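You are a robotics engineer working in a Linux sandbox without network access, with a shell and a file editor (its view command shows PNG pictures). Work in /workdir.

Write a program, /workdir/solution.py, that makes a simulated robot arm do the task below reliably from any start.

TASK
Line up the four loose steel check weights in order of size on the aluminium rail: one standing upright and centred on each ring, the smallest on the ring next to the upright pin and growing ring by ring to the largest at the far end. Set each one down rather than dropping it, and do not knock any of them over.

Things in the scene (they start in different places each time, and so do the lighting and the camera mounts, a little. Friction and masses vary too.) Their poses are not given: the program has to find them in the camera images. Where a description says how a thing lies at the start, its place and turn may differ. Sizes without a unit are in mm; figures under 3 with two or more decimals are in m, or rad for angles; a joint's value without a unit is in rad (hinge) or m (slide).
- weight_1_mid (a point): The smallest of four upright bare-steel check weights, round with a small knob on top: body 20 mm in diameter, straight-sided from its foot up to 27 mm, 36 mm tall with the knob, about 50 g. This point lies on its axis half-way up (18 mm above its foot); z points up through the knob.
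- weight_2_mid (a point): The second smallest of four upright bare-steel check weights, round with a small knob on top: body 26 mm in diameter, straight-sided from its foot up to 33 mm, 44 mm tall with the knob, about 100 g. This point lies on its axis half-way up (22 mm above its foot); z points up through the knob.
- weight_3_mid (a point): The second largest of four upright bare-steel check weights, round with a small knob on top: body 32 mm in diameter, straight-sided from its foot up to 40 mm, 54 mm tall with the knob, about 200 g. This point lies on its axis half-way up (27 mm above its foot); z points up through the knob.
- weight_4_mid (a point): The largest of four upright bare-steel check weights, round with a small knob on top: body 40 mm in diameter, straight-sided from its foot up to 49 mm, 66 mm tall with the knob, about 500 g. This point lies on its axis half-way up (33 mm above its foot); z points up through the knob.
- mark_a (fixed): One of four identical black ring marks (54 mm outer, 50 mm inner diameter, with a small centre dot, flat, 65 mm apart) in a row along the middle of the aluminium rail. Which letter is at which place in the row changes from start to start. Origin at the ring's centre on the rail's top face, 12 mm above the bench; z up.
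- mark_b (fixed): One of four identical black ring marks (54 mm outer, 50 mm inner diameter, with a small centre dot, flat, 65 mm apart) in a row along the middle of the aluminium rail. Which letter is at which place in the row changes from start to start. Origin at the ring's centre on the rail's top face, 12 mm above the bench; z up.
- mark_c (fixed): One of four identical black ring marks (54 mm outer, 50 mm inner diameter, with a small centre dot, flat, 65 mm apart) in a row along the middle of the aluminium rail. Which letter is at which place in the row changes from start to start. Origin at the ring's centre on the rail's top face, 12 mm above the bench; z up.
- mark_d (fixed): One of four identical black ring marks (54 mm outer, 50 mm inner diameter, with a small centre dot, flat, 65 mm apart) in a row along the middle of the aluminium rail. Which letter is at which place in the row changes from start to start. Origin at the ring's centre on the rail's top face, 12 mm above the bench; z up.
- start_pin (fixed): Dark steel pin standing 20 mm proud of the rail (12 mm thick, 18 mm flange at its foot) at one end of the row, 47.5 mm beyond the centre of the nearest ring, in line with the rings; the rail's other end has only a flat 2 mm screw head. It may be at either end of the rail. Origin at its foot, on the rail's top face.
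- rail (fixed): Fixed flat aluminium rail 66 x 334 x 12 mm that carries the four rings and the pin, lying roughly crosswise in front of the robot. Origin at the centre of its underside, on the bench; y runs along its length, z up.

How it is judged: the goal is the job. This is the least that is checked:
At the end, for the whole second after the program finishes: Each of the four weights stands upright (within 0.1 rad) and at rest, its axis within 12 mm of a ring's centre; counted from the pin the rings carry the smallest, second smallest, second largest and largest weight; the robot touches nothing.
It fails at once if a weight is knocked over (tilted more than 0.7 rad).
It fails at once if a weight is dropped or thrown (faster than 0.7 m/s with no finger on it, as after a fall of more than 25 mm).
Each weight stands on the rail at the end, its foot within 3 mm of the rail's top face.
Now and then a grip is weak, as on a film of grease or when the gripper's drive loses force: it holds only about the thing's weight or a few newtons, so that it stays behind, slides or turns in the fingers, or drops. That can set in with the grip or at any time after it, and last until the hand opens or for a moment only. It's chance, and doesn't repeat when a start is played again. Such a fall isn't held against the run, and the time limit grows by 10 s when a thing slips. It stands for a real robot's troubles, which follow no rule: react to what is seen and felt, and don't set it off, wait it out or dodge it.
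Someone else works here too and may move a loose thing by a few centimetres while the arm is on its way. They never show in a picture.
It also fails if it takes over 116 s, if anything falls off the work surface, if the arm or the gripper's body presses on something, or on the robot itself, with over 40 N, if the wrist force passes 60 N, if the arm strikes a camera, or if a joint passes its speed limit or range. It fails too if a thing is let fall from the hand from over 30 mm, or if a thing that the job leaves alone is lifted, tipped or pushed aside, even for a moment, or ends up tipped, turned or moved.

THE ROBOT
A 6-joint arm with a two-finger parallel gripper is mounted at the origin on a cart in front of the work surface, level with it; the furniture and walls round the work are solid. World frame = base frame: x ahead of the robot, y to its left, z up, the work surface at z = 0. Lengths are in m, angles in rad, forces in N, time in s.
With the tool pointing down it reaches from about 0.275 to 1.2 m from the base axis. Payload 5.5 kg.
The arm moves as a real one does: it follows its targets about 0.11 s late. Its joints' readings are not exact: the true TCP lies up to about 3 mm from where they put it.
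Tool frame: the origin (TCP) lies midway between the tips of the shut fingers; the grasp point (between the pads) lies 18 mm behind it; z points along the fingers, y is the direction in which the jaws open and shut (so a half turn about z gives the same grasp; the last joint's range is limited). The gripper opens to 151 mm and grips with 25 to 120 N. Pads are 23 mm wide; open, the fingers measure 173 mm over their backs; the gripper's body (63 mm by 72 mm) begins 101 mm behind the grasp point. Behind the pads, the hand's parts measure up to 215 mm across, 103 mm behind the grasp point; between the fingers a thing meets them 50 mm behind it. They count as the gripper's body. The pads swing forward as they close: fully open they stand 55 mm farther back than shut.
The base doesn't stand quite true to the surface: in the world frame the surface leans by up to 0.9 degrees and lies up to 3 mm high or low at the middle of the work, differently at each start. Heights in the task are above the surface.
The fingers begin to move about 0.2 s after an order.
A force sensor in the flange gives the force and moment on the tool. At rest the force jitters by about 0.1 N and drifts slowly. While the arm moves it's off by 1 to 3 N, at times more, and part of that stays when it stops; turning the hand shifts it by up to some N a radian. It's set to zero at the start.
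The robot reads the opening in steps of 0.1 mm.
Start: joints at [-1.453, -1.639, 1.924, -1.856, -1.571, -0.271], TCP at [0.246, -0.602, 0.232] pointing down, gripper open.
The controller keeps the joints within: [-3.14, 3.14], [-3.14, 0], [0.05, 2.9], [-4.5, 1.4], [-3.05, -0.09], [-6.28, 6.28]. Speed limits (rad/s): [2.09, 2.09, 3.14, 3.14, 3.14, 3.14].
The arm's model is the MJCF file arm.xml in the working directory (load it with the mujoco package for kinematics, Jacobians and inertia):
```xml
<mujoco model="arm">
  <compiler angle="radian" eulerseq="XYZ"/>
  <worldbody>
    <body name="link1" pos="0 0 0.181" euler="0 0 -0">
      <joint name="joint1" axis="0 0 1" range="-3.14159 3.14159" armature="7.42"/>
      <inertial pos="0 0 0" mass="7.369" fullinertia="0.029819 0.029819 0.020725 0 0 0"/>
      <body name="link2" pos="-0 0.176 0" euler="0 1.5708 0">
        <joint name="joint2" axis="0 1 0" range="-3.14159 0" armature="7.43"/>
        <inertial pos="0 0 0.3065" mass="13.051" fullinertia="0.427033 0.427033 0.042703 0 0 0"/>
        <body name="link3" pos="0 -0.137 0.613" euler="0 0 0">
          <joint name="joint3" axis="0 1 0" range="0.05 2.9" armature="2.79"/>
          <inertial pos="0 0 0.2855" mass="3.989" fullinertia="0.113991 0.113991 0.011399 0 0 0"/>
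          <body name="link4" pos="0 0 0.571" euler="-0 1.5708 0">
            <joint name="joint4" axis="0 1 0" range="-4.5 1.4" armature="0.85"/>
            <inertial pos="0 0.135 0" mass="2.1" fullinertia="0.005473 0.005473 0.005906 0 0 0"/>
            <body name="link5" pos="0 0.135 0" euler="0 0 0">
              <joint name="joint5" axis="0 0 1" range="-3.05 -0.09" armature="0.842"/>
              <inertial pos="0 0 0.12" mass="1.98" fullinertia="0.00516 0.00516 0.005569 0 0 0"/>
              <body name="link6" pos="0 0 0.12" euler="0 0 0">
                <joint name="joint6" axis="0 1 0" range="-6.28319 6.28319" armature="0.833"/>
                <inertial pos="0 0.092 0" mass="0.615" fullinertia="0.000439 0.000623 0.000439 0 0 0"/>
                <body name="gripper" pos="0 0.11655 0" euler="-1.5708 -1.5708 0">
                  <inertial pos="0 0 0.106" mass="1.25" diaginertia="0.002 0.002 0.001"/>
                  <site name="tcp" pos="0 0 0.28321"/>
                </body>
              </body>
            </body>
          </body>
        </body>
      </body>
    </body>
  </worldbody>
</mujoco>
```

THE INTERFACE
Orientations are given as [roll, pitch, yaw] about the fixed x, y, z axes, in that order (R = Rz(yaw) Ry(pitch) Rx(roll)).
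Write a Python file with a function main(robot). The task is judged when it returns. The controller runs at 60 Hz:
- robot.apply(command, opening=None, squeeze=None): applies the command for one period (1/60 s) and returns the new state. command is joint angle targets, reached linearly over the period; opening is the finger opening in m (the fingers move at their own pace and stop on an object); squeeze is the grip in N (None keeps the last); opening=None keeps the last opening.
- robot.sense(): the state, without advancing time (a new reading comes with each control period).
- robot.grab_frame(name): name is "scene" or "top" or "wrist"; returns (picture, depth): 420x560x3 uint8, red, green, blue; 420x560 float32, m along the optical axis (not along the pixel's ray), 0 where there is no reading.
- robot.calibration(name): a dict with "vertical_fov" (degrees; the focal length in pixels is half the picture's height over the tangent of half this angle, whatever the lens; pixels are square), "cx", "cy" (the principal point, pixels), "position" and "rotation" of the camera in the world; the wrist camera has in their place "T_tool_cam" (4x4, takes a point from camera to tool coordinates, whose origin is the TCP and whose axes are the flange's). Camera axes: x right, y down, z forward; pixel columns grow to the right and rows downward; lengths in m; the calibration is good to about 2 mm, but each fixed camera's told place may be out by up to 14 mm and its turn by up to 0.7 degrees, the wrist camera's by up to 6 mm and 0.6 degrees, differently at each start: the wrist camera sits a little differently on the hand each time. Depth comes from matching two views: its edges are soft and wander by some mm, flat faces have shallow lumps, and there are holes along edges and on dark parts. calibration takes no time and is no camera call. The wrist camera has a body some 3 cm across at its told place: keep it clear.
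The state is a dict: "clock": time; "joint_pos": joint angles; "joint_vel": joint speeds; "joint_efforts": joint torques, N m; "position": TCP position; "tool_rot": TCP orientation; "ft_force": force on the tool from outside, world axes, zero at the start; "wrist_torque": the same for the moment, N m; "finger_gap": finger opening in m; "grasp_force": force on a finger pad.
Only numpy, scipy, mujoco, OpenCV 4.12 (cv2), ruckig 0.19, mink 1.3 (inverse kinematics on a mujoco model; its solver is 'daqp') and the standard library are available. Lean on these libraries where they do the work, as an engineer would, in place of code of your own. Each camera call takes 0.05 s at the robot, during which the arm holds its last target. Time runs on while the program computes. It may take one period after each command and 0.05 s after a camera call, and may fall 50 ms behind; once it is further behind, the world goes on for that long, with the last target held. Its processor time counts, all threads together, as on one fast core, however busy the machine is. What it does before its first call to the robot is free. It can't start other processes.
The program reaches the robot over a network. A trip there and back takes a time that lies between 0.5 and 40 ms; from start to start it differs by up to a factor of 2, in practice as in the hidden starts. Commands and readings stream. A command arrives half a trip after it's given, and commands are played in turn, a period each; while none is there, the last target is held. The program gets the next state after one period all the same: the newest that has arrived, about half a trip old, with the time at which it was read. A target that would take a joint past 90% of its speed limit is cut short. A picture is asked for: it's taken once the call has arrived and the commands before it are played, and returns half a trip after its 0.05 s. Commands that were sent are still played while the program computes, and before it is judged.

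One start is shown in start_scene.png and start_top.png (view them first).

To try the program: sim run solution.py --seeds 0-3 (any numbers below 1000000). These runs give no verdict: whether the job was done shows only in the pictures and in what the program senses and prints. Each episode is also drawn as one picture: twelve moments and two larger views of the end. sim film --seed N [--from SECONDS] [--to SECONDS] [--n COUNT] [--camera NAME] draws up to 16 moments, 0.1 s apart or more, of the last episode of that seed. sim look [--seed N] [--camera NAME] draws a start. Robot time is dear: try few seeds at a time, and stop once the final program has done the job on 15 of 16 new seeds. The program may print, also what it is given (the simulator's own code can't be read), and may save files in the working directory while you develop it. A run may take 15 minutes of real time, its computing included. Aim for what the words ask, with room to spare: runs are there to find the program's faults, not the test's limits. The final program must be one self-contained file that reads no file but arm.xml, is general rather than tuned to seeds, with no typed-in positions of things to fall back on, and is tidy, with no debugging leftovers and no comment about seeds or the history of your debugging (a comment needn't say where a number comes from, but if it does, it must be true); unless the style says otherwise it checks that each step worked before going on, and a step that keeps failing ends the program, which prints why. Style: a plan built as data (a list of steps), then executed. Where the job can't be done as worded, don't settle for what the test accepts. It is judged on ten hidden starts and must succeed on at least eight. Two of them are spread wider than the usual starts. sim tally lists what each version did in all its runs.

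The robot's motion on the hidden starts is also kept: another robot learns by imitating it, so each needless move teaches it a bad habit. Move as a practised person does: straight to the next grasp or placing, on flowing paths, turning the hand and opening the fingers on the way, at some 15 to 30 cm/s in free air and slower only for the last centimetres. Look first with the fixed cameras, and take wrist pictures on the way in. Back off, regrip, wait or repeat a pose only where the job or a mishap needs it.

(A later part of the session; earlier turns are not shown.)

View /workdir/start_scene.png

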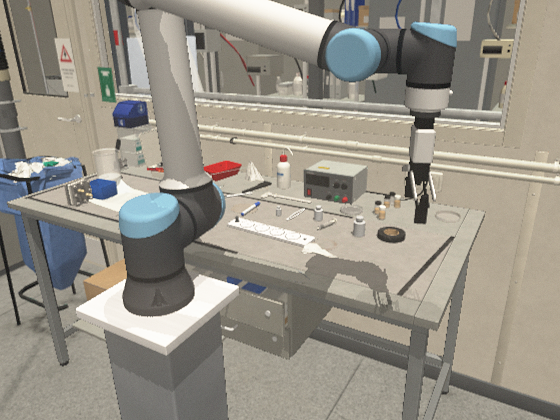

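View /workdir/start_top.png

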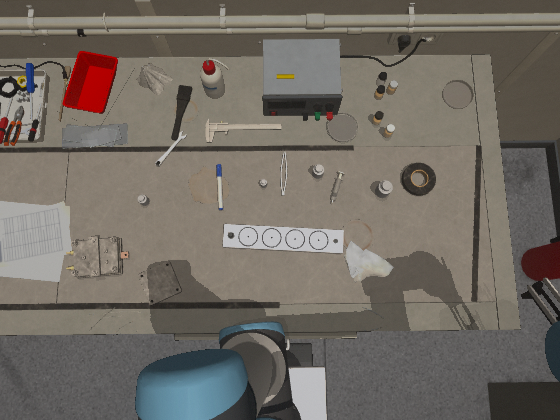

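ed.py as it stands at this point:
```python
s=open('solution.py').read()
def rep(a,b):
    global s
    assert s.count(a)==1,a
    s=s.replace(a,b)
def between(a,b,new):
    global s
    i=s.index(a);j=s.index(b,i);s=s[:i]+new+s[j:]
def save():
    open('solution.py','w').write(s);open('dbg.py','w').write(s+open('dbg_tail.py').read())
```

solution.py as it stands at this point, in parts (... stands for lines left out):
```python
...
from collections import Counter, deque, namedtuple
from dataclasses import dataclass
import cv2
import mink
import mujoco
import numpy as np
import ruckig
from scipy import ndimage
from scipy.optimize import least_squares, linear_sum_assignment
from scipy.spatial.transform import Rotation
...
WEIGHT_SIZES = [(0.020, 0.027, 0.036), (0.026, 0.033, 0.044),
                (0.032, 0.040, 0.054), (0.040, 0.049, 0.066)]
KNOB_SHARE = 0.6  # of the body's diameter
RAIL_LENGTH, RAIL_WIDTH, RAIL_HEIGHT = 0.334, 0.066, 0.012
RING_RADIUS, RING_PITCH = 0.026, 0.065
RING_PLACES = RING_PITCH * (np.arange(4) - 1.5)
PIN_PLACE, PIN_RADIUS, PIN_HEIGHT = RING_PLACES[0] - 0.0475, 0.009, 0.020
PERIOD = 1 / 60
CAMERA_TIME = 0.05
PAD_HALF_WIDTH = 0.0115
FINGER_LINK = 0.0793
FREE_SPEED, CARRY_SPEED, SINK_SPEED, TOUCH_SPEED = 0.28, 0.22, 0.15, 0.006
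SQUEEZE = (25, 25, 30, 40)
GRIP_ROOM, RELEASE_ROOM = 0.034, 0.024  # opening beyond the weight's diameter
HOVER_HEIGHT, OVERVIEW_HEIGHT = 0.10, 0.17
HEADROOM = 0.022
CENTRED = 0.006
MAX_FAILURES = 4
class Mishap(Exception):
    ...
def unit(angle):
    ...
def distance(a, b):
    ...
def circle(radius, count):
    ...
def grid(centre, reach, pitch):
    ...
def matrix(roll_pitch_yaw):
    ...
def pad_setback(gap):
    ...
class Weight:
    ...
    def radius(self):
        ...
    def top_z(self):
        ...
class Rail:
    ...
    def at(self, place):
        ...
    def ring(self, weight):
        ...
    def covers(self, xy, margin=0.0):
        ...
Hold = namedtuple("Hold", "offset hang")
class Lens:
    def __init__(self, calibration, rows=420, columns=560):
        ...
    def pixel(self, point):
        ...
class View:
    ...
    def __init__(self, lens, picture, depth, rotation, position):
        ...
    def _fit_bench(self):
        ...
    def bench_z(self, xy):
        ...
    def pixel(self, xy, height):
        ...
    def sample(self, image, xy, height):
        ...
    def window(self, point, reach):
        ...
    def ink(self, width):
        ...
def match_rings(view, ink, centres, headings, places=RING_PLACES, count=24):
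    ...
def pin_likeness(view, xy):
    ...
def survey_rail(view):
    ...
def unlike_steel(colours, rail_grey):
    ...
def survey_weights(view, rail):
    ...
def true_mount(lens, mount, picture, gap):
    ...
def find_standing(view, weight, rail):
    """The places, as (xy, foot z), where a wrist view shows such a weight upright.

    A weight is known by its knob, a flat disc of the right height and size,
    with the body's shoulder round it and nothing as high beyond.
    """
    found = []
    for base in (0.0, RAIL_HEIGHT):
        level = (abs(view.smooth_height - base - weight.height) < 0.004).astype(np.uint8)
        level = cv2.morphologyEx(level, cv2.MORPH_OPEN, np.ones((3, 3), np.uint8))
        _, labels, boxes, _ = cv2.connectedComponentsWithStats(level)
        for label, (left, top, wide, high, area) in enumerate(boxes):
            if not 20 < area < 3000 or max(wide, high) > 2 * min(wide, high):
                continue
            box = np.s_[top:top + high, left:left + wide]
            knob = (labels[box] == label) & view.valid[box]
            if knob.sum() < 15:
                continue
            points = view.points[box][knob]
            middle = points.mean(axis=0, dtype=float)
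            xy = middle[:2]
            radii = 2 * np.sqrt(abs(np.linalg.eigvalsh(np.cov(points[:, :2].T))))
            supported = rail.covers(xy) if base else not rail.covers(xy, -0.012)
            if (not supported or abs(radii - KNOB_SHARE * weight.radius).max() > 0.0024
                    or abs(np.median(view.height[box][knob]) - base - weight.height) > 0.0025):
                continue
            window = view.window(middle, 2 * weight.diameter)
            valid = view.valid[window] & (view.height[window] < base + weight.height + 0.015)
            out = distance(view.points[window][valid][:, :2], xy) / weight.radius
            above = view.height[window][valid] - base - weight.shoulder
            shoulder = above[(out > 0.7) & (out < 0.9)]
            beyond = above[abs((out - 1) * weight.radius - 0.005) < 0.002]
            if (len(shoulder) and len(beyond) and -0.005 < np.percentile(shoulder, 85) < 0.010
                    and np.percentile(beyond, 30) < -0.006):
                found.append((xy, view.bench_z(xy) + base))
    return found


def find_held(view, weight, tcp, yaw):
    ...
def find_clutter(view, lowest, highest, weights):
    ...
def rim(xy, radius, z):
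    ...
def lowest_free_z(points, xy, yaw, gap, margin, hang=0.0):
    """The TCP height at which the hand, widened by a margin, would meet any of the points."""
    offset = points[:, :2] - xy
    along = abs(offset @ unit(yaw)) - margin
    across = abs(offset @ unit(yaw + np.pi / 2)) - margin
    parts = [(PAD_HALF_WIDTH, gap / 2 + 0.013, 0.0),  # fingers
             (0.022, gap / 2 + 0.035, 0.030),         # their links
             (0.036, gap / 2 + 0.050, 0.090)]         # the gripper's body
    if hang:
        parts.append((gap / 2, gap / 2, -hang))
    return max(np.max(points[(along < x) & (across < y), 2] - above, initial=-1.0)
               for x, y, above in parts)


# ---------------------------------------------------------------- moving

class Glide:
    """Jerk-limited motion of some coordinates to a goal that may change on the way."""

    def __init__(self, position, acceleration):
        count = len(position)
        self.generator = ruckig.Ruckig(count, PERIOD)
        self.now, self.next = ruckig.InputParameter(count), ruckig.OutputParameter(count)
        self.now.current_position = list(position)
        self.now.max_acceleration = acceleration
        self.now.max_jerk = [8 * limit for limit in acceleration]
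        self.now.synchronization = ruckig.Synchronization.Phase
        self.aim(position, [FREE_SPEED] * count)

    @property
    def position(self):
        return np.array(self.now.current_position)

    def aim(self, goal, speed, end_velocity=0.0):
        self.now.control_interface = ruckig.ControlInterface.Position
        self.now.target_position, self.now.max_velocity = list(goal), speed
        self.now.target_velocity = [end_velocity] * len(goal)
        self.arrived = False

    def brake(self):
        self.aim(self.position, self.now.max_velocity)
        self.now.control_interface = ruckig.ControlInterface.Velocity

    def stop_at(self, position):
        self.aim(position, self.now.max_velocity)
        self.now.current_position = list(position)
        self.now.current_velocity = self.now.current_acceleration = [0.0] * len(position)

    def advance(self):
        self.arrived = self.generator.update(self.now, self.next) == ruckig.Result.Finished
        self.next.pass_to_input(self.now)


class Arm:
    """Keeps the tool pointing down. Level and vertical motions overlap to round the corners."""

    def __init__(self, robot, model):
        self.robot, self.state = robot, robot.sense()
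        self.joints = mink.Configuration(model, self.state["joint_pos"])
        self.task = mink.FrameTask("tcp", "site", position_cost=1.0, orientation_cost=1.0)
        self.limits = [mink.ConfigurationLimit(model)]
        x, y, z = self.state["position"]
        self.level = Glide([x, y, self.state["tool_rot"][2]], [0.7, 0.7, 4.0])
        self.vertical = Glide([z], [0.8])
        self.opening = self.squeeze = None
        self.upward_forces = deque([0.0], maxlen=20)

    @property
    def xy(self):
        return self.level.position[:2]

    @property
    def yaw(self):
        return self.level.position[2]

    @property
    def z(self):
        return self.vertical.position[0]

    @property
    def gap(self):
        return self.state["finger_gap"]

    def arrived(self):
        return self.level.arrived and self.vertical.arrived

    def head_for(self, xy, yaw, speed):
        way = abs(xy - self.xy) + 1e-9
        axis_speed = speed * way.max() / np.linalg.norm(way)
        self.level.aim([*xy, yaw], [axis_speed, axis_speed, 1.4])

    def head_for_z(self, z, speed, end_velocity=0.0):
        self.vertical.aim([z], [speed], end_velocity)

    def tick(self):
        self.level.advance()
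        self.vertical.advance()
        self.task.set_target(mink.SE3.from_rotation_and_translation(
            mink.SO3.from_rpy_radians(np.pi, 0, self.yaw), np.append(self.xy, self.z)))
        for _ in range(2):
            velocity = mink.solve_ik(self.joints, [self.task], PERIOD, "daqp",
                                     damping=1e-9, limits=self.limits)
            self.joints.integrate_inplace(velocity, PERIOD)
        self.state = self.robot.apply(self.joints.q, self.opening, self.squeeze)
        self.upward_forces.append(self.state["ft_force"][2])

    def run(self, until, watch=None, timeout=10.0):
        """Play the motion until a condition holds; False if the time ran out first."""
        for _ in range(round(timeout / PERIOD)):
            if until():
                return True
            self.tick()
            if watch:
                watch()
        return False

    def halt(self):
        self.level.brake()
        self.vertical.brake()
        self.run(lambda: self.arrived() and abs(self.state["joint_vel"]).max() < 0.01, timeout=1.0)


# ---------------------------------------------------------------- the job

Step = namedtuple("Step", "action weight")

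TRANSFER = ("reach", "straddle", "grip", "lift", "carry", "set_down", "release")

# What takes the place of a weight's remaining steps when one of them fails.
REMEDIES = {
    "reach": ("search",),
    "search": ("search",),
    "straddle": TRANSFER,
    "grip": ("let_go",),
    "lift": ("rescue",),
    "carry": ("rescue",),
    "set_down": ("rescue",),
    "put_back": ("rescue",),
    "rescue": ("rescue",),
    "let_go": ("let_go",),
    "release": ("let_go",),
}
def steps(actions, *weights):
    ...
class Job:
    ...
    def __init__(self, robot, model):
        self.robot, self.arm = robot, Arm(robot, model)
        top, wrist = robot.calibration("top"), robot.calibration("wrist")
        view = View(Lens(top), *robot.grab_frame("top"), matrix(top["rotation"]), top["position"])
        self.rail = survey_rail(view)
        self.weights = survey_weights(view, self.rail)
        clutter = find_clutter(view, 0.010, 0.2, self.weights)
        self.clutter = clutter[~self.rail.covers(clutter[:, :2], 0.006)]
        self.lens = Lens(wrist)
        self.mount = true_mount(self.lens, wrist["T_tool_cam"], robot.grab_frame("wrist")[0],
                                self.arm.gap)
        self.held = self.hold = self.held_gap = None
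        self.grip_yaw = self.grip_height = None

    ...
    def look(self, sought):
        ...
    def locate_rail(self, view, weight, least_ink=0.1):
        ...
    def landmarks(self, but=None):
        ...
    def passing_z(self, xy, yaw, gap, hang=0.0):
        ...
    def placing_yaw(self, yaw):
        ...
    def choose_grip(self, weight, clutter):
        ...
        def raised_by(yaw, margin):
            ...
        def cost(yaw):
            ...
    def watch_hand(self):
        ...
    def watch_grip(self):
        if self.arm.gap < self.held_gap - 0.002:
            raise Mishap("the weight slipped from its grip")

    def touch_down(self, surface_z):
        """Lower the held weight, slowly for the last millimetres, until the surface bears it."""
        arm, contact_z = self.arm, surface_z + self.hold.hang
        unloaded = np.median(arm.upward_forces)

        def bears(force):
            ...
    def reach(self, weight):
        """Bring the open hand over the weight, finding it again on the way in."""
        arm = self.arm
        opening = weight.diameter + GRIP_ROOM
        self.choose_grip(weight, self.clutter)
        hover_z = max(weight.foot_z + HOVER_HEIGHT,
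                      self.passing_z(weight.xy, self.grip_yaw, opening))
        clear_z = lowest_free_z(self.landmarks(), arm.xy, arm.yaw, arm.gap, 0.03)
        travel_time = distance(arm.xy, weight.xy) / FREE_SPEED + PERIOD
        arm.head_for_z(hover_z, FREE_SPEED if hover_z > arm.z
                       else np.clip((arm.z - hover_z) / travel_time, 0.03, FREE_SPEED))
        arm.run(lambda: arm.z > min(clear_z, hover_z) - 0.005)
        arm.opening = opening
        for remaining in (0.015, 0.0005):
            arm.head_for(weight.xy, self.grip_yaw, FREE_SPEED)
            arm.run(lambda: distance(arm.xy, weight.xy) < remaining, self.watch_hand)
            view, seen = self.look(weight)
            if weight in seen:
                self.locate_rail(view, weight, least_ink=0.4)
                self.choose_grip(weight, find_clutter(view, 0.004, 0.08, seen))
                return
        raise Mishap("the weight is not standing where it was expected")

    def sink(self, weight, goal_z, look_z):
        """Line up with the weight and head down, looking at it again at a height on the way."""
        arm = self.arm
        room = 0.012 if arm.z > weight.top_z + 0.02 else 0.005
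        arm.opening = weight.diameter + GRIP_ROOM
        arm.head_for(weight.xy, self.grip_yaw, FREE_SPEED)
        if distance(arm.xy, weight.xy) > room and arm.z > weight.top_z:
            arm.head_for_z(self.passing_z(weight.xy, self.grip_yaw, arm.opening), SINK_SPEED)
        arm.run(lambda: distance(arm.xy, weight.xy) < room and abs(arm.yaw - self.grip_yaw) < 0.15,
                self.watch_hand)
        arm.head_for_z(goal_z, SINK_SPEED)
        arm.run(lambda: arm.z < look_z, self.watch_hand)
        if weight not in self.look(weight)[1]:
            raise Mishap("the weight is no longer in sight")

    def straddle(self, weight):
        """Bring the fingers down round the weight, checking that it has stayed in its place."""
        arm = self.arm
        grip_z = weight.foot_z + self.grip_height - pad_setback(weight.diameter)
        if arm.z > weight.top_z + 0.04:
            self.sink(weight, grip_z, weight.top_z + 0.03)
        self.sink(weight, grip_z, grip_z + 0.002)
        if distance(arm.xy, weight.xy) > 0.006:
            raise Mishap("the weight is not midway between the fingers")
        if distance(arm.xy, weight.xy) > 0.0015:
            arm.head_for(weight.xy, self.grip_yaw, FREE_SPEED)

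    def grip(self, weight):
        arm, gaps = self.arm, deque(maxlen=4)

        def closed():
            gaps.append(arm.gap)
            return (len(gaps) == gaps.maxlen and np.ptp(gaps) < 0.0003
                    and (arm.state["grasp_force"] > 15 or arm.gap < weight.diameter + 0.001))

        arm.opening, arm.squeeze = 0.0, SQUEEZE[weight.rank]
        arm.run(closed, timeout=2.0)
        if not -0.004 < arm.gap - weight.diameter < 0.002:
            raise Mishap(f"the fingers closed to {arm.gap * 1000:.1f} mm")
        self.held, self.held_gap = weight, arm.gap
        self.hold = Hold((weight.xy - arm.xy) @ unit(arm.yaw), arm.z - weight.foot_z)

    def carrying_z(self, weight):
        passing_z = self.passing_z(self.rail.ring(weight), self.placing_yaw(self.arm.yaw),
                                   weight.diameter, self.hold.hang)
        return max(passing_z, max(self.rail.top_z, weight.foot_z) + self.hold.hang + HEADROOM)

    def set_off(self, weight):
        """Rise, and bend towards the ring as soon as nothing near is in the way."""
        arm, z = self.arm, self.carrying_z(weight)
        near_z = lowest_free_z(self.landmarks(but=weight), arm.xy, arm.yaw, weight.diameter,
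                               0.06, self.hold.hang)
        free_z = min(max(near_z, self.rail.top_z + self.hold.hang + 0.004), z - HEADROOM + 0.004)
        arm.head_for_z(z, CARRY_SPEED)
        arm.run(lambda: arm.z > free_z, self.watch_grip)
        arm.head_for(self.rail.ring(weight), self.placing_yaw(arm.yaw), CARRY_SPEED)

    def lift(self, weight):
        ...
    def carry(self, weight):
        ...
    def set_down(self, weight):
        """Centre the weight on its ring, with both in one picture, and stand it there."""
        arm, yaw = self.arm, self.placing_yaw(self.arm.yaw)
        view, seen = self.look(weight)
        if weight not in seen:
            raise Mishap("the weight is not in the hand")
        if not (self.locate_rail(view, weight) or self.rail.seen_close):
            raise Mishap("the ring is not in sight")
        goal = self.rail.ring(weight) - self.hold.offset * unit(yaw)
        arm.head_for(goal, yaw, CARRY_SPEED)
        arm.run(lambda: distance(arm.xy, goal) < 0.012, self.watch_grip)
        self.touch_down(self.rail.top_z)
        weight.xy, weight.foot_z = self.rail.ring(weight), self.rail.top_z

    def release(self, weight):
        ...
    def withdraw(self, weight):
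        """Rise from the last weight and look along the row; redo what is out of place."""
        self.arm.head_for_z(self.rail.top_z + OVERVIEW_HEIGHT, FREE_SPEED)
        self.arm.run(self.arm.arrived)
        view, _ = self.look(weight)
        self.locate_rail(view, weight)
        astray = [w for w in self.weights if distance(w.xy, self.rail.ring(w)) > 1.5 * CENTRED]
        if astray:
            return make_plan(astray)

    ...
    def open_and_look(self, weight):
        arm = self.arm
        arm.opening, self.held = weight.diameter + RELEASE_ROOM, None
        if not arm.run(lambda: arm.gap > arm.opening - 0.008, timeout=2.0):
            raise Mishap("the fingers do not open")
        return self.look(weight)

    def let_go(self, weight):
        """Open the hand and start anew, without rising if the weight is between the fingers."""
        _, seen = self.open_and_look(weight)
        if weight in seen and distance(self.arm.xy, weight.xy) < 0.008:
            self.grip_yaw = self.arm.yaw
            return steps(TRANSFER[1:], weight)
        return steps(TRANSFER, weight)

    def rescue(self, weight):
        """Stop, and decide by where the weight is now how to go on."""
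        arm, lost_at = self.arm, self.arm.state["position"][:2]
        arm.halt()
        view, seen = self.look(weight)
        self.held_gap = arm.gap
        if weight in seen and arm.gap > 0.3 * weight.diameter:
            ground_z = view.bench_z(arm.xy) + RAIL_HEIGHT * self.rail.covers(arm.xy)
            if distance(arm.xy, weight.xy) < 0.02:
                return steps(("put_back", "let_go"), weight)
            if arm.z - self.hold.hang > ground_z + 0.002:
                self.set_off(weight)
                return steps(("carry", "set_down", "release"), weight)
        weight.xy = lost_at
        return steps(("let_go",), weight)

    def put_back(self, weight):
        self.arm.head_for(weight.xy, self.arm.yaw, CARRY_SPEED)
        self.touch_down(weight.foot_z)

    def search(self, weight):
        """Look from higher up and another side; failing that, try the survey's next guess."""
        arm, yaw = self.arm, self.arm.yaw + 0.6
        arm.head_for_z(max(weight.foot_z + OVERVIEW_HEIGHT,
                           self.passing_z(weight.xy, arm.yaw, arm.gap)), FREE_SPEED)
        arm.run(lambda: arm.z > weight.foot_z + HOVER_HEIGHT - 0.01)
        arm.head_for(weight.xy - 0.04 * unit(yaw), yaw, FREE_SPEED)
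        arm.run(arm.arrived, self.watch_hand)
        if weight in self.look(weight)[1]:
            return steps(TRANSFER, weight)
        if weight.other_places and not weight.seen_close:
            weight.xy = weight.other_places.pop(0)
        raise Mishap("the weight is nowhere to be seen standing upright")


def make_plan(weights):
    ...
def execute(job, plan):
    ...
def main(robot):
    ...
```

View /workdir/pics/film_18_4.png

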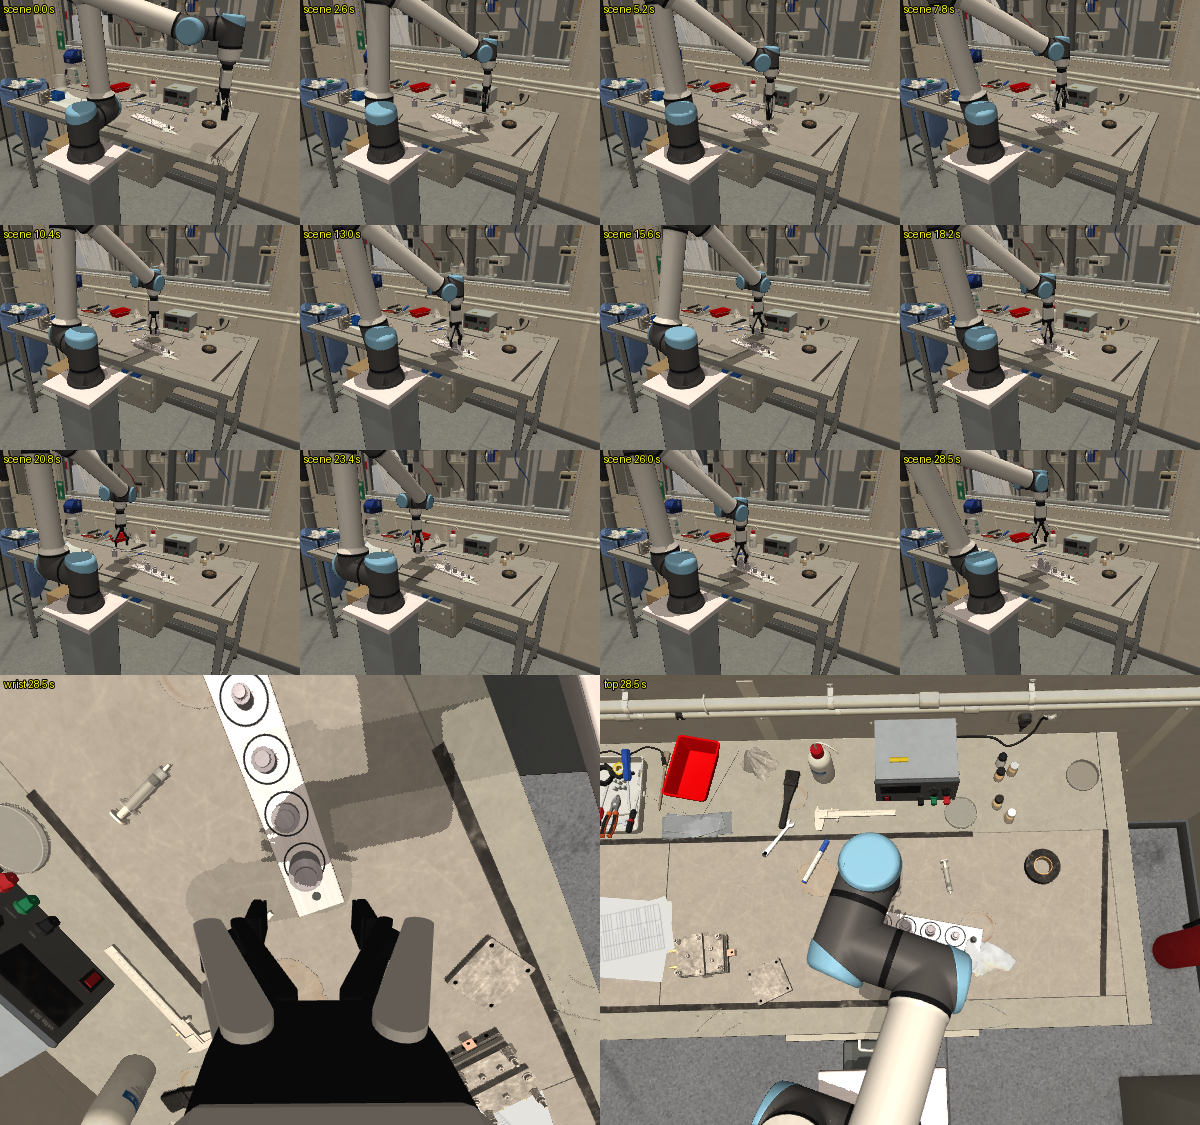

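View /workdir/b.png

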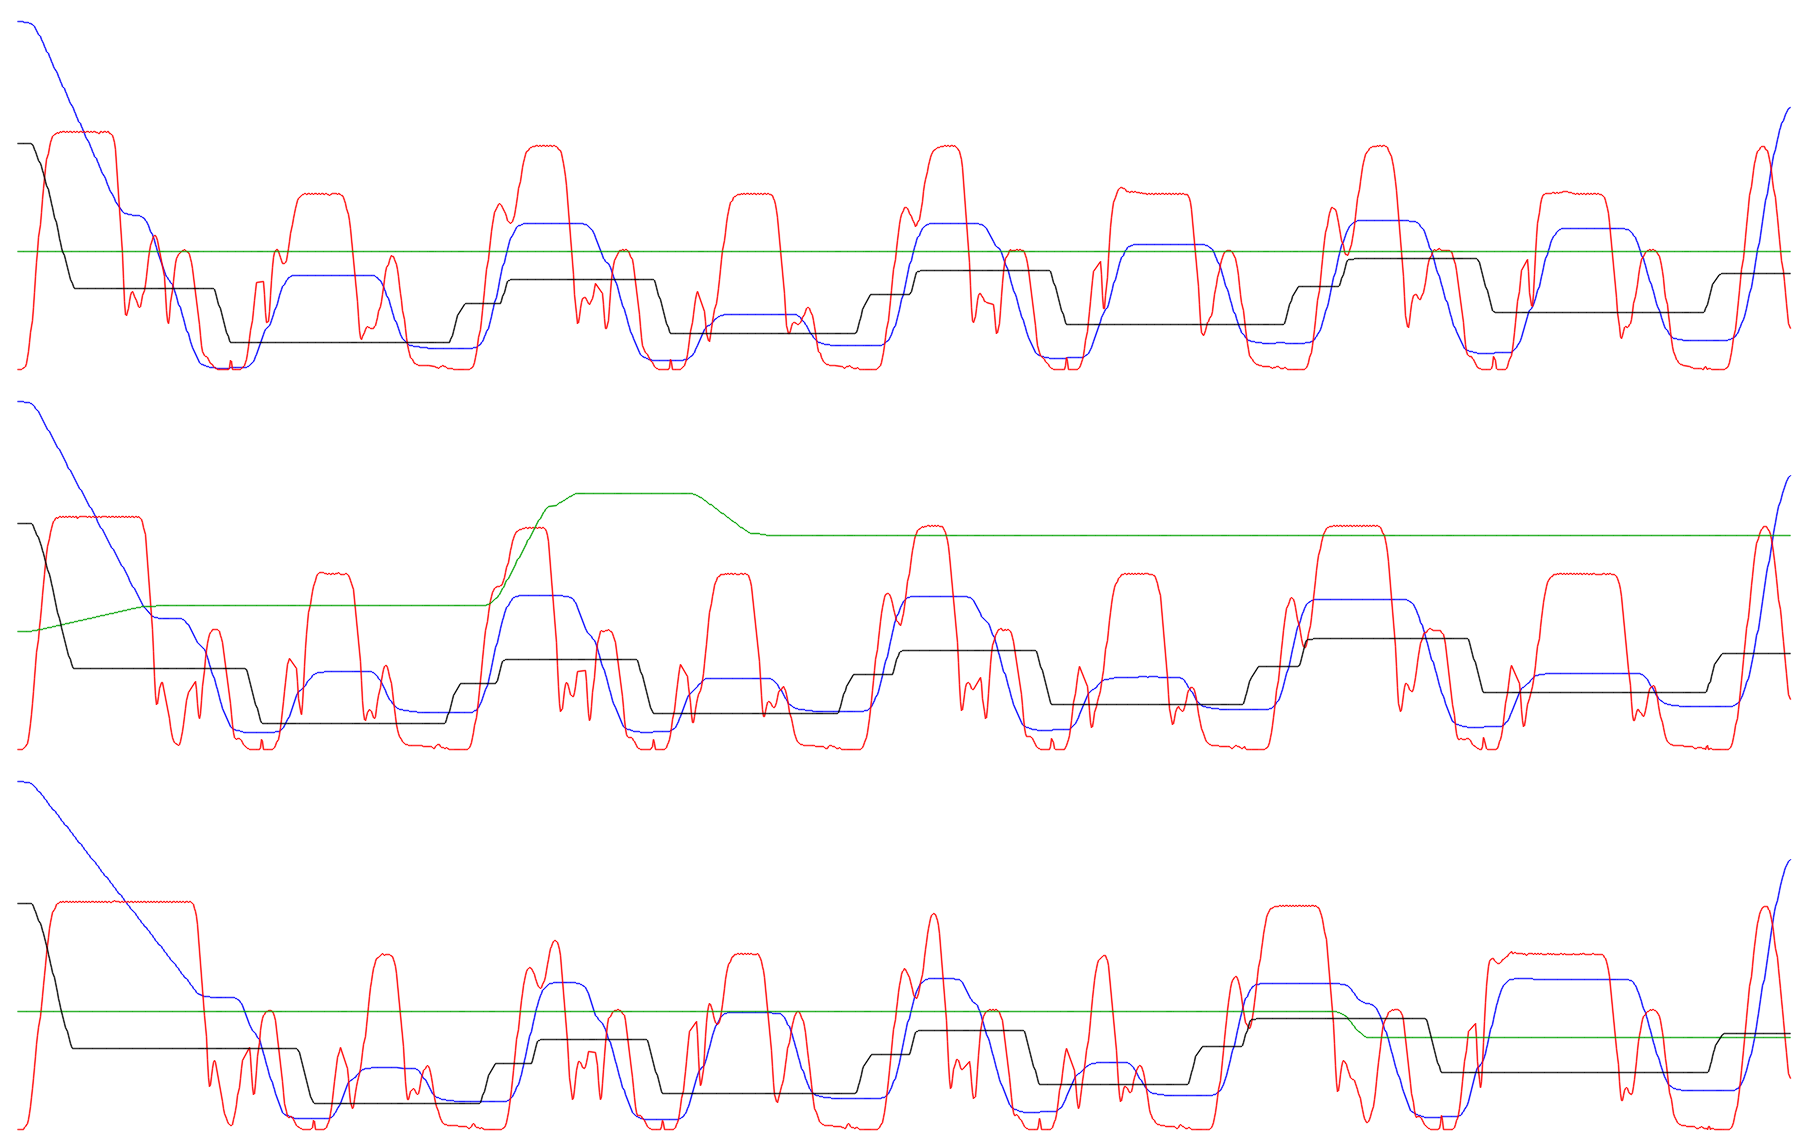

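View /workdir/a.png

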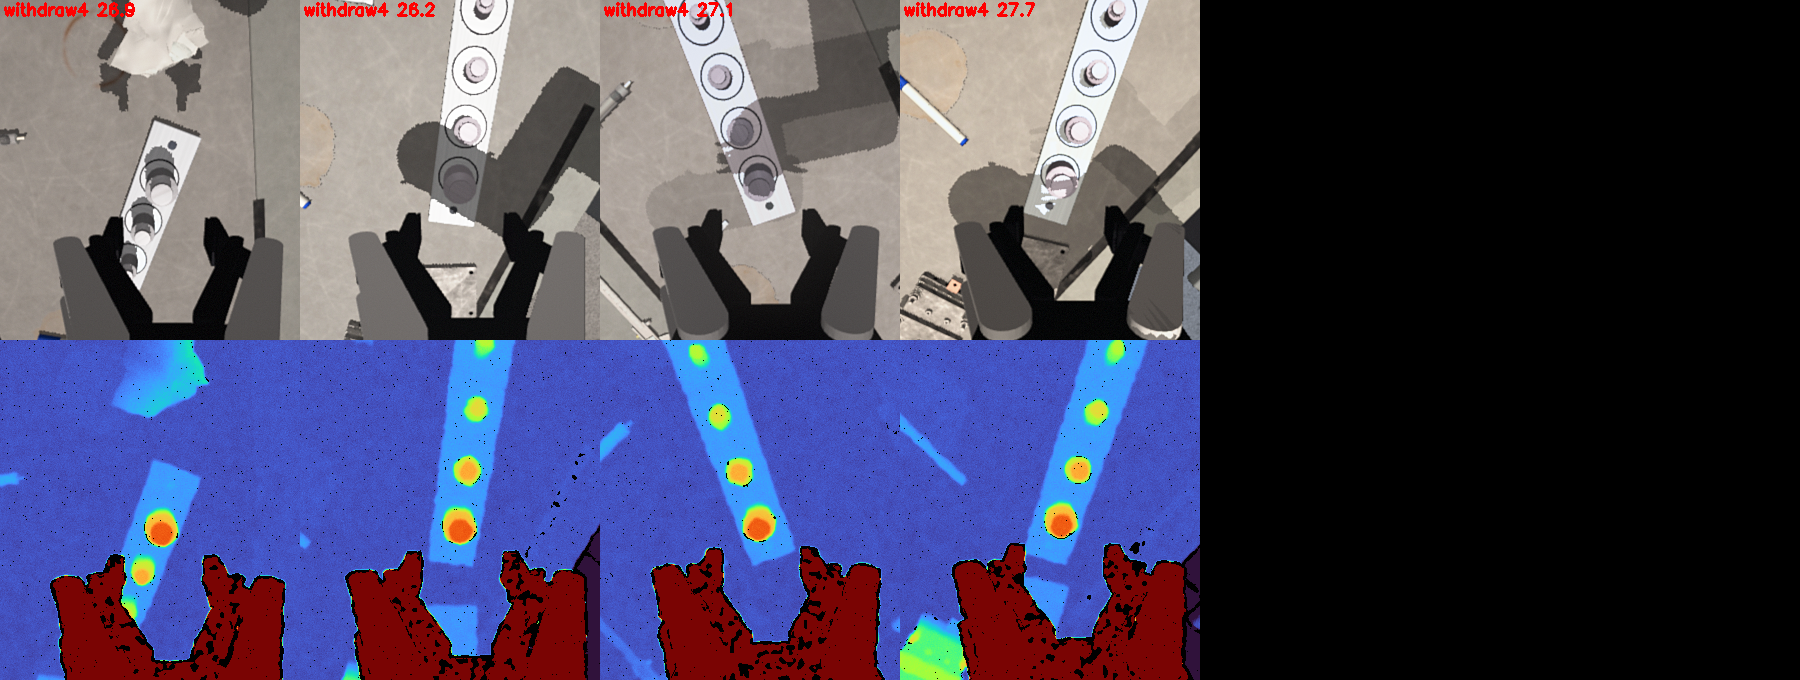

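```bash
cd /workdir; python - <<'E'
from ed import *
rep("""            if not 20 < area < 3000 or max(wide, high) > 2 * min(wide, high):
""","""            whole = 0 < top < level.shape[0] - high and 0 < left < level.shape[1] - wide
            if not (whole and 20 < area < 3000 and max(wide, high) < 2 * min(wide, high)):
""")
between("        hover_z = max(weight.foot_z + HOVER_HEIGHT,","        clear_z =","""        passing_z = self.passing_z(weight.xy, self.grip_yaw, opening)
        # A hand that comes from above can look past its fingers from higher up.
        hover_z = max(weight.foot_z + np.clip(arm.z - weight.foot_z, HOVER_HEIGHT, 0.15), passing_z)
""")
rep("""                return
        raise Mishap("the weight is not standing""","""                return
            arm.head_for_z(max(weight.foot_z + HOVER_HEIGHT - 0.01, passing_z), SINK_SPEED / 2)
        raise Mishap("the weight is not standing""")
between("        arm.opening = weight.diameter + GRIP_ROOM\n        arm.head_for(weight.xy","        arm.head_for_z(goal_z","""
        def lined_up():
            return distance(arm.xy, weight.xy) < room and abs(arm.yaw - self.grip_yaw) < 0.2

        arm.opening = weight.diameter + GRIP_ROOM
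        arm.head_for(weight.xy, self.grip_yaw, FREE_SPEED)
        if not lined_up() and arm.z > weight.top_z:
            arm.head_for_z(self.passing_z(weight.xy, self.grip_yaw, arm.opening), SINK_SPEED)
        arm.run(lined_up, self.watch_hand)
""")
rep("if arm.z > weight.top_z + 0.04:","if arm.z > weight.top_z + 0.07 or distance(arm.xy, weight.xy) > 0.025:")
between("    def carrying_z(","    def set_off(",'''    def carrying_z(self, weight):
        """High enough for the weight to pass everything, and the fingers to pass it if it falls."""
        passing_z = self.passing_z(self.rail.ring(weight), self.placing_yaw(self.arm.yaw),
                                   weight.diameter, self.hold.hang)
        return max(passing_z, self.rail.top_z + self.hold.hang + HEADROOM, weight.top_z + 0.006)

''')
rep("""            raise Mishap("the weight slipped from its grip")
""","""            raise Mishap("the weight slipped from its grip")
        if self.arm.state["grasp_force"] < 0.4 * self.held_force - 1:
            raise Mishap("the grip lost its force")

    def note_grip(self):
        self.held_gap, self.held_force = self.arm.gap, self.arm.state["grasp_force"]
""")
rep("self.held = self.hold = self.held_gap = None","self.held = self.hold = self.held_gap = self.held_force = None")
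rep("        self.held, self.held_gap = weight, arm.gap\n","        self.held = weight\n        self.note_grip()\n")
between("        view, _ = self.look(weight)\n        self.locate_rail","        if astray:","""        view, seen = self.look(weight)
        astray = []
        for placed in self.weights:
            compared = placed in seen and self.locate_rail(view, placed)
            if distance(placed.xy, self.rail.ring(placed)) > (1.4 if compared else 2.5) * CENTRED:
                astray.append(placed)
""")
between("    def rescue(","    def search(",'''    def free_ground(self, view, weight):
        """The height of the bench or rail under the hand if there is room to stand, or None."""
        xy = self.arm.xy
        things = np.vstack([self.clutter, self.landmarks(but=weight),
                            find_clutter(view, 0.003, 0.025, [])])
        things = things[~self.rail.covers(things[:, :2], 0.004)
                        | (things[:, 2] > self.rail.top_z + 0.015)]
        if np.sum(distance(things[:, :2], xy) < weight.radius + 0.03) > 2:
            return None
        if self.rail.covers(xy, -weight.radius):
            return self.rail.top_z
        return None if self.rail.covers(xy, weight.radius + 0.02) else view.bench_z(xy)

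    def rescue(self, weight):
        """Stop. A weight still in the hand is stood on the nearest safe place for a new grip."""
        arm, lost_at = self.arm, self.arm.state["position"][:2]
        arm.halt()
        view, seen = self.look(weight)
        self.note_grip()
        if weight not in seen or arm.gap < 0.3 * weight.diameter:
            weight.xy = lost_at
            return steps(("let_go",), weight)
        way_back = distance(arm.xy, weight.xy)
        ground_z = view.bench_z(arm.xy) + RAIL_HEIGHT * self.rail.covers(arm.xy)
        if arm.z - self.hold.hang < ground_z + 0.002:
            weight.xy, weight.foot_z = arm.xy, ground_z
            return steps(("let_go",), weight)
        if distance(arm.xy, self.rail.ring(weight)) > 0.02 and way_back > 0.02:
            if (ground_z := self.free_ground(view, weight)) is not None:
                weight.xy, weight.foot_z, way_back = arm.xy, ground_z, 0.0
        if way_back < distance(arm.xy, self.rail.ring(weight)):
            return steps(("put_down", "let_go"), weight)
        if distance(arm.xy, self.rail.ring(weight)) < 0.012:
            return steps(("set_down", "release"), weight)
        return steps(("set_off", "carry", "set_down", "release"), weight)

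    def put_down(self, weight):
        arm = self.arm
        if distance(arm.xy, weight.xy) > 0.02:
            z = max(arm.z, self.passing_z(weight.xy, arm.yaw, weight.diameter, self.hold.hang))
            arm.head_for_z(z, SINK_SPEED)
            arm.run(lambda: arm.z > z - HEADROOM / 2, self.watch_grip)
        arm.head_for(weight.xy, arm.yaw, SINK_SPEED)
        arm.run(lambda: distance(arm.xy, weight.xy) < 0.005, self.watch_grip)
        self.touch_down(weight.foot_z)

''')
rep('''    "put_back": ("rescue",),
    "rescue": ("rescue",),
''','''    "set_off": ("rescue",),
    "put_down": ("rescue",),
''')
save()
E
sed -i 's/put_back/put_down/g' dbg_tail.py; cat solution.py dbg_tail.py > dbg.py; sim run dbg.py --seeds 6-11
```

```text
seed 6: ran (30.91 s, 0.28 s of it while the program computed)
  peaks (forces smoothed over 0.04 s; joint_speed as a share of its limit): {'wrist_N': 11.96, 'joint_speed': 0.28}
  printed:
    mount [ 1.2 -1.4  6.7] rail [ 0.556 -0.022] -1.63 [[0.668, 0.187], [0.665, -0.15], [0.581, -0.276], [0.543, 0.292]]
    8.4 release1 yaw -1.31 h 8.1 gap 17.9 hold [-0.1  7.2] -> [-0.5  8.2] foot -0.1 Fmax 13 err 1.6
    14.3 release2 yaw -1.31 h 9.9 gap 24.4 hold [0.  8.3] -> [-0.3  9.3] foot 0.0 Fmax 12 err 0.9
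    20.6 release3 yaw -1.31 h 12.0 gap 30.4 hold [ 1.3 10.1] -> [ 1.4 10.7] foot -0.1 Fmax 11 err 1.4
    28.2 release4 yaw -1.31 h 14.7 gap 38.3 hold [-0.6 11.9] -> [-1.2 12.6] foot -0.1 Fmax 8 err 1.2
    29.3 withdraw4 [1.2, 0.9, 0.9, 1.4]
    The four weights stand in order on their rings.
    data/run_0.30162.pkl
seed 7: ran (30.01 s, 0.25 s of it while the program computed)
  peaks (forces smoothed over 0.04 s; joint_speed as a share of its limit): {'wrist_N': 13.41, 'joint_speed': 0.28}
  printed:
    mount [1.6 1.8 3.8] rail [0.481 0.008] 4.75 [[0.586, -0.107], [0.585, -0.197], [0.531, 0.332], [0.621, 0.093]]
    7.8 release1 yaw -1.18 h 8.1 gap 18.1 hold [0.1 6.7] -> [-0.2  7.3] foot 0.2 Fmax 15 err 0.6
    14.3 release2 yaw -1.18 h 9.9 gap 24.4 hold [0.9 8.7] -> [ 0.8 11.2] foot 0.7 Fmax 13 err 0.8
    21.3 release3 yaw -1.20 h 12.0 gap 30.6 hold [-0.9  9.6] -> [-1.2  9.9] foot 0.7 Fmax 12 err 1.1
    27.3 release4 yaw -1.20 h 14.7 gap 38.6 hold [-0.6 11.2] -> [-0.5 11.7] foot 0.8 Fmax 9 err 0.3
    28.4 withdraw4 [0.8, 1.0, 1.4, 1.6]
    The four weights stand in order on their rings.
    data/run_0.29191.pkl
seed 8: ran (32.24 s, 0.17 s of it while the program computed)
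  peaks (forces smoothed over 0.04 s; joint_speed as a share of its limit): {'wrist_N': 11.22, 'joint_speed': 0.28}; upsets: ['weight_1 was moved 16 mm at 2.4 s']
  printed:
    mount [2.7 2.  4.1] rail [ 0.441 -0.041] 4.59 [[0.64, -0.129], [0.609, 0.024], [0.63, 0.322], [0.451, -0.356]]
    Recovering from lift of weight 1: the grip lost its force
    5.4 rescue1 gap 0.0 [0.0024 0.0005]
    10.3 release1 yaw -1.31 h 8.1 gap 18.1 hold [-0.4  7.9] -> [-0.5  7.6] foot 0.3 Fmax 12 err 1.8
    15.7 release2 yaw -1.35 h 9.9 gap 24.4 hold [0.1 9.2] -> [0.1 8.7] foot 0.1 Fmax 12 err 1.7
    23.4 release3 yaw -1.36 h 12.0 gap 30.4 hold [-0.4 10.7] -> [-0.3 10.4] foot 0.0 Fmax 12 err 0.8
    29.6 release4 yaw -1.13 h 14.7 gap 38.4 hold [ 0.  12.7] -> [ 0.1 12.3] foot 0.3 Fmax 4 err 0.9
    30.7 withdraw4 [3.7, 3.0, 1.8, 0.9]
    The four weights stand in order on their rings.
    data/run_0.28853.pkl
seed 9: ran (28.22 s, 0.22 s of it while the program computed)
  peaks (forces smoothed over 0.04 s; joint_speed as a share of its limit): {'wrist_N': 12.01, 'joint_speed': 0.23}; upsets: ['weight_1 was moved 22 mm at 2.1 s']
  printed:
    mount [ 1.  -2.2  3.6] rail [0.602 0.008] 1.95 [[0.624, -0.206], [0.681, 0.068], [0.586, -0.289], [0.68, 0.267]]
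    2.4 reach1 moved 38.9
    7.3 release1 yaw -1.18 h 8.1 gap 17.9 hold [-0.3  7.3] -> [-0.2  8.1] foot 0.1 Fmax 11 err 1.0
    12.6 release2 yaw -1.18 h 9.9 gap 24.3 hold [0.  8.8] -> [-0.4  8.7] foot 0.1 Fmax 12 err 0.3
    19.5 release3 yaw -1.18 h 12.0 gap 30.4 hold [-0.8 10.3] -> [-0.9 10.8] foot 0.3 Fmax 12 err 0.9
    25.5 release4 yaw -1.18 h 14.7 gap 38.6 hold [ 0.  11.1] -> [-0.5 12.1] foot 0.1 Fmax 9 err 0.5
    26.7 withdraw4 [3.9, 2.5, 2.2, 0.5]
    The four weights stand in order on their rings.
    data/run_0.29915.pkl
seed 10: ran (31.53 s, 0.22 s of it while the program computed)
  peaks (forces smoothed over 0.04 s; joint_speed as a share of its limit): {'wrist_N': 13.28, 'joint_speed': 0.25}
  printed:
    mount [ 4.9  4.3 -0.6] rail [0.479 0.046] 1.6 [[0.613, -0.126], [0.473, -0.373], [0.559, 0.141], [0.622, 0.226]]
    7.9 release1 yaw -1.18 h 8.1 gap 18.1 hold [-0.3  7.2] -> [-0.3  3.8] foot -0.2 Fmax 3 err 0.7
    15.2 release2 yaw -1.20 h 9.9 gap 24.4 hold [1.2 9.1] -> [1.5 8.7] foot 0.3 Fmax 12 err 1.2
    Recovering from lift of weight 3: the grip lost its force
    18.7 rescue3 gap 0.0 [0.0023 0.0147]
    23.2 release3 yaw -1.33 h 12.0 gap 30.4 hold [-0.1  9.9] -> [-0.7 10.3] foot 0.6 Fmax 14 err 0.2
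    28.8 release4 yaw -1.33 h 14.7 gap 38.3 hold [-1.2 12.4] -> [-1.4 12.3] foot 0.5 Fmax 9 err 1.4
    30.0 withdraw4 [2.6, 2.0, 1.2, 1.4]
    The four weights stand in order on their rings.
    data/run_0.30991.pkl
seed 11: ran (32.41 s, 0.21 s of it while the program computed)
  peaks (forces smoothed over 0.04 s; joint_speed as a share of its limit): {'wrist_N': 14.47, 'joint_speed': 0.3}
  printed:
    mount [ 6.3 -1.9  0.7] rail [ 0.45  -0.078] 0.97 [[0.588, 0.145], [0.472, -0.354], [0.51, 0.162], [0.681, -0.107]]
    3.4 reach1 moved 20.1
    4.8 straddle1 moved 3.2
    Recovering from lift of weight 1: the grip lost its force
    6.1 rescue1 gap 0.0 [0.0011 0.0002]
    11.6 release1 yaw -1.18 h 8.1 gap 18.1 hold [-0.3  6.9] -> [-0.6  7.3] foot 0.2 Fmax 15 err 1.7
    17.5 release2 yaw -1.84 h 9.9 gap 24.4 hold [0.  7.9] -> [0.1 8.4] foot 1.2 Fmax 15 err 2.5
    23.7 release3 yaw -1.84 h 12.0 gap 30.5 hold [-1.   9.5] -> [-1.2 10. ] foot 0.5 Fmax 13 err 1.9
    29.7 release4 yaw -1.84 h 14.7 gap 38.4 hold [-0.  11.5] -> [-0.3 11.5] foot 0.6 Fmax 11 err 1.8
    30.9 withdraw4 [1.3, 2.9, 1.1, 1.5]
    The four weights stand in order on their rings.
    data/run_0.27151.pkl
seed 6 drawn, picture: /workdir/pics/film_24_6.png
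seed 7 drawn, picture: /workdir/pics/film_24_7.png
seed 8 drawn, picture: /workdir/pics/film_24_8.png
seed 9 drawn, picture: /workdir/pics/film_24_9.png
seed 10 drawn, picture: /workdir/pics/film_24_10.png
seed 11 drawn, picture: /workdir/pics/film_24_11.png
6 run
```

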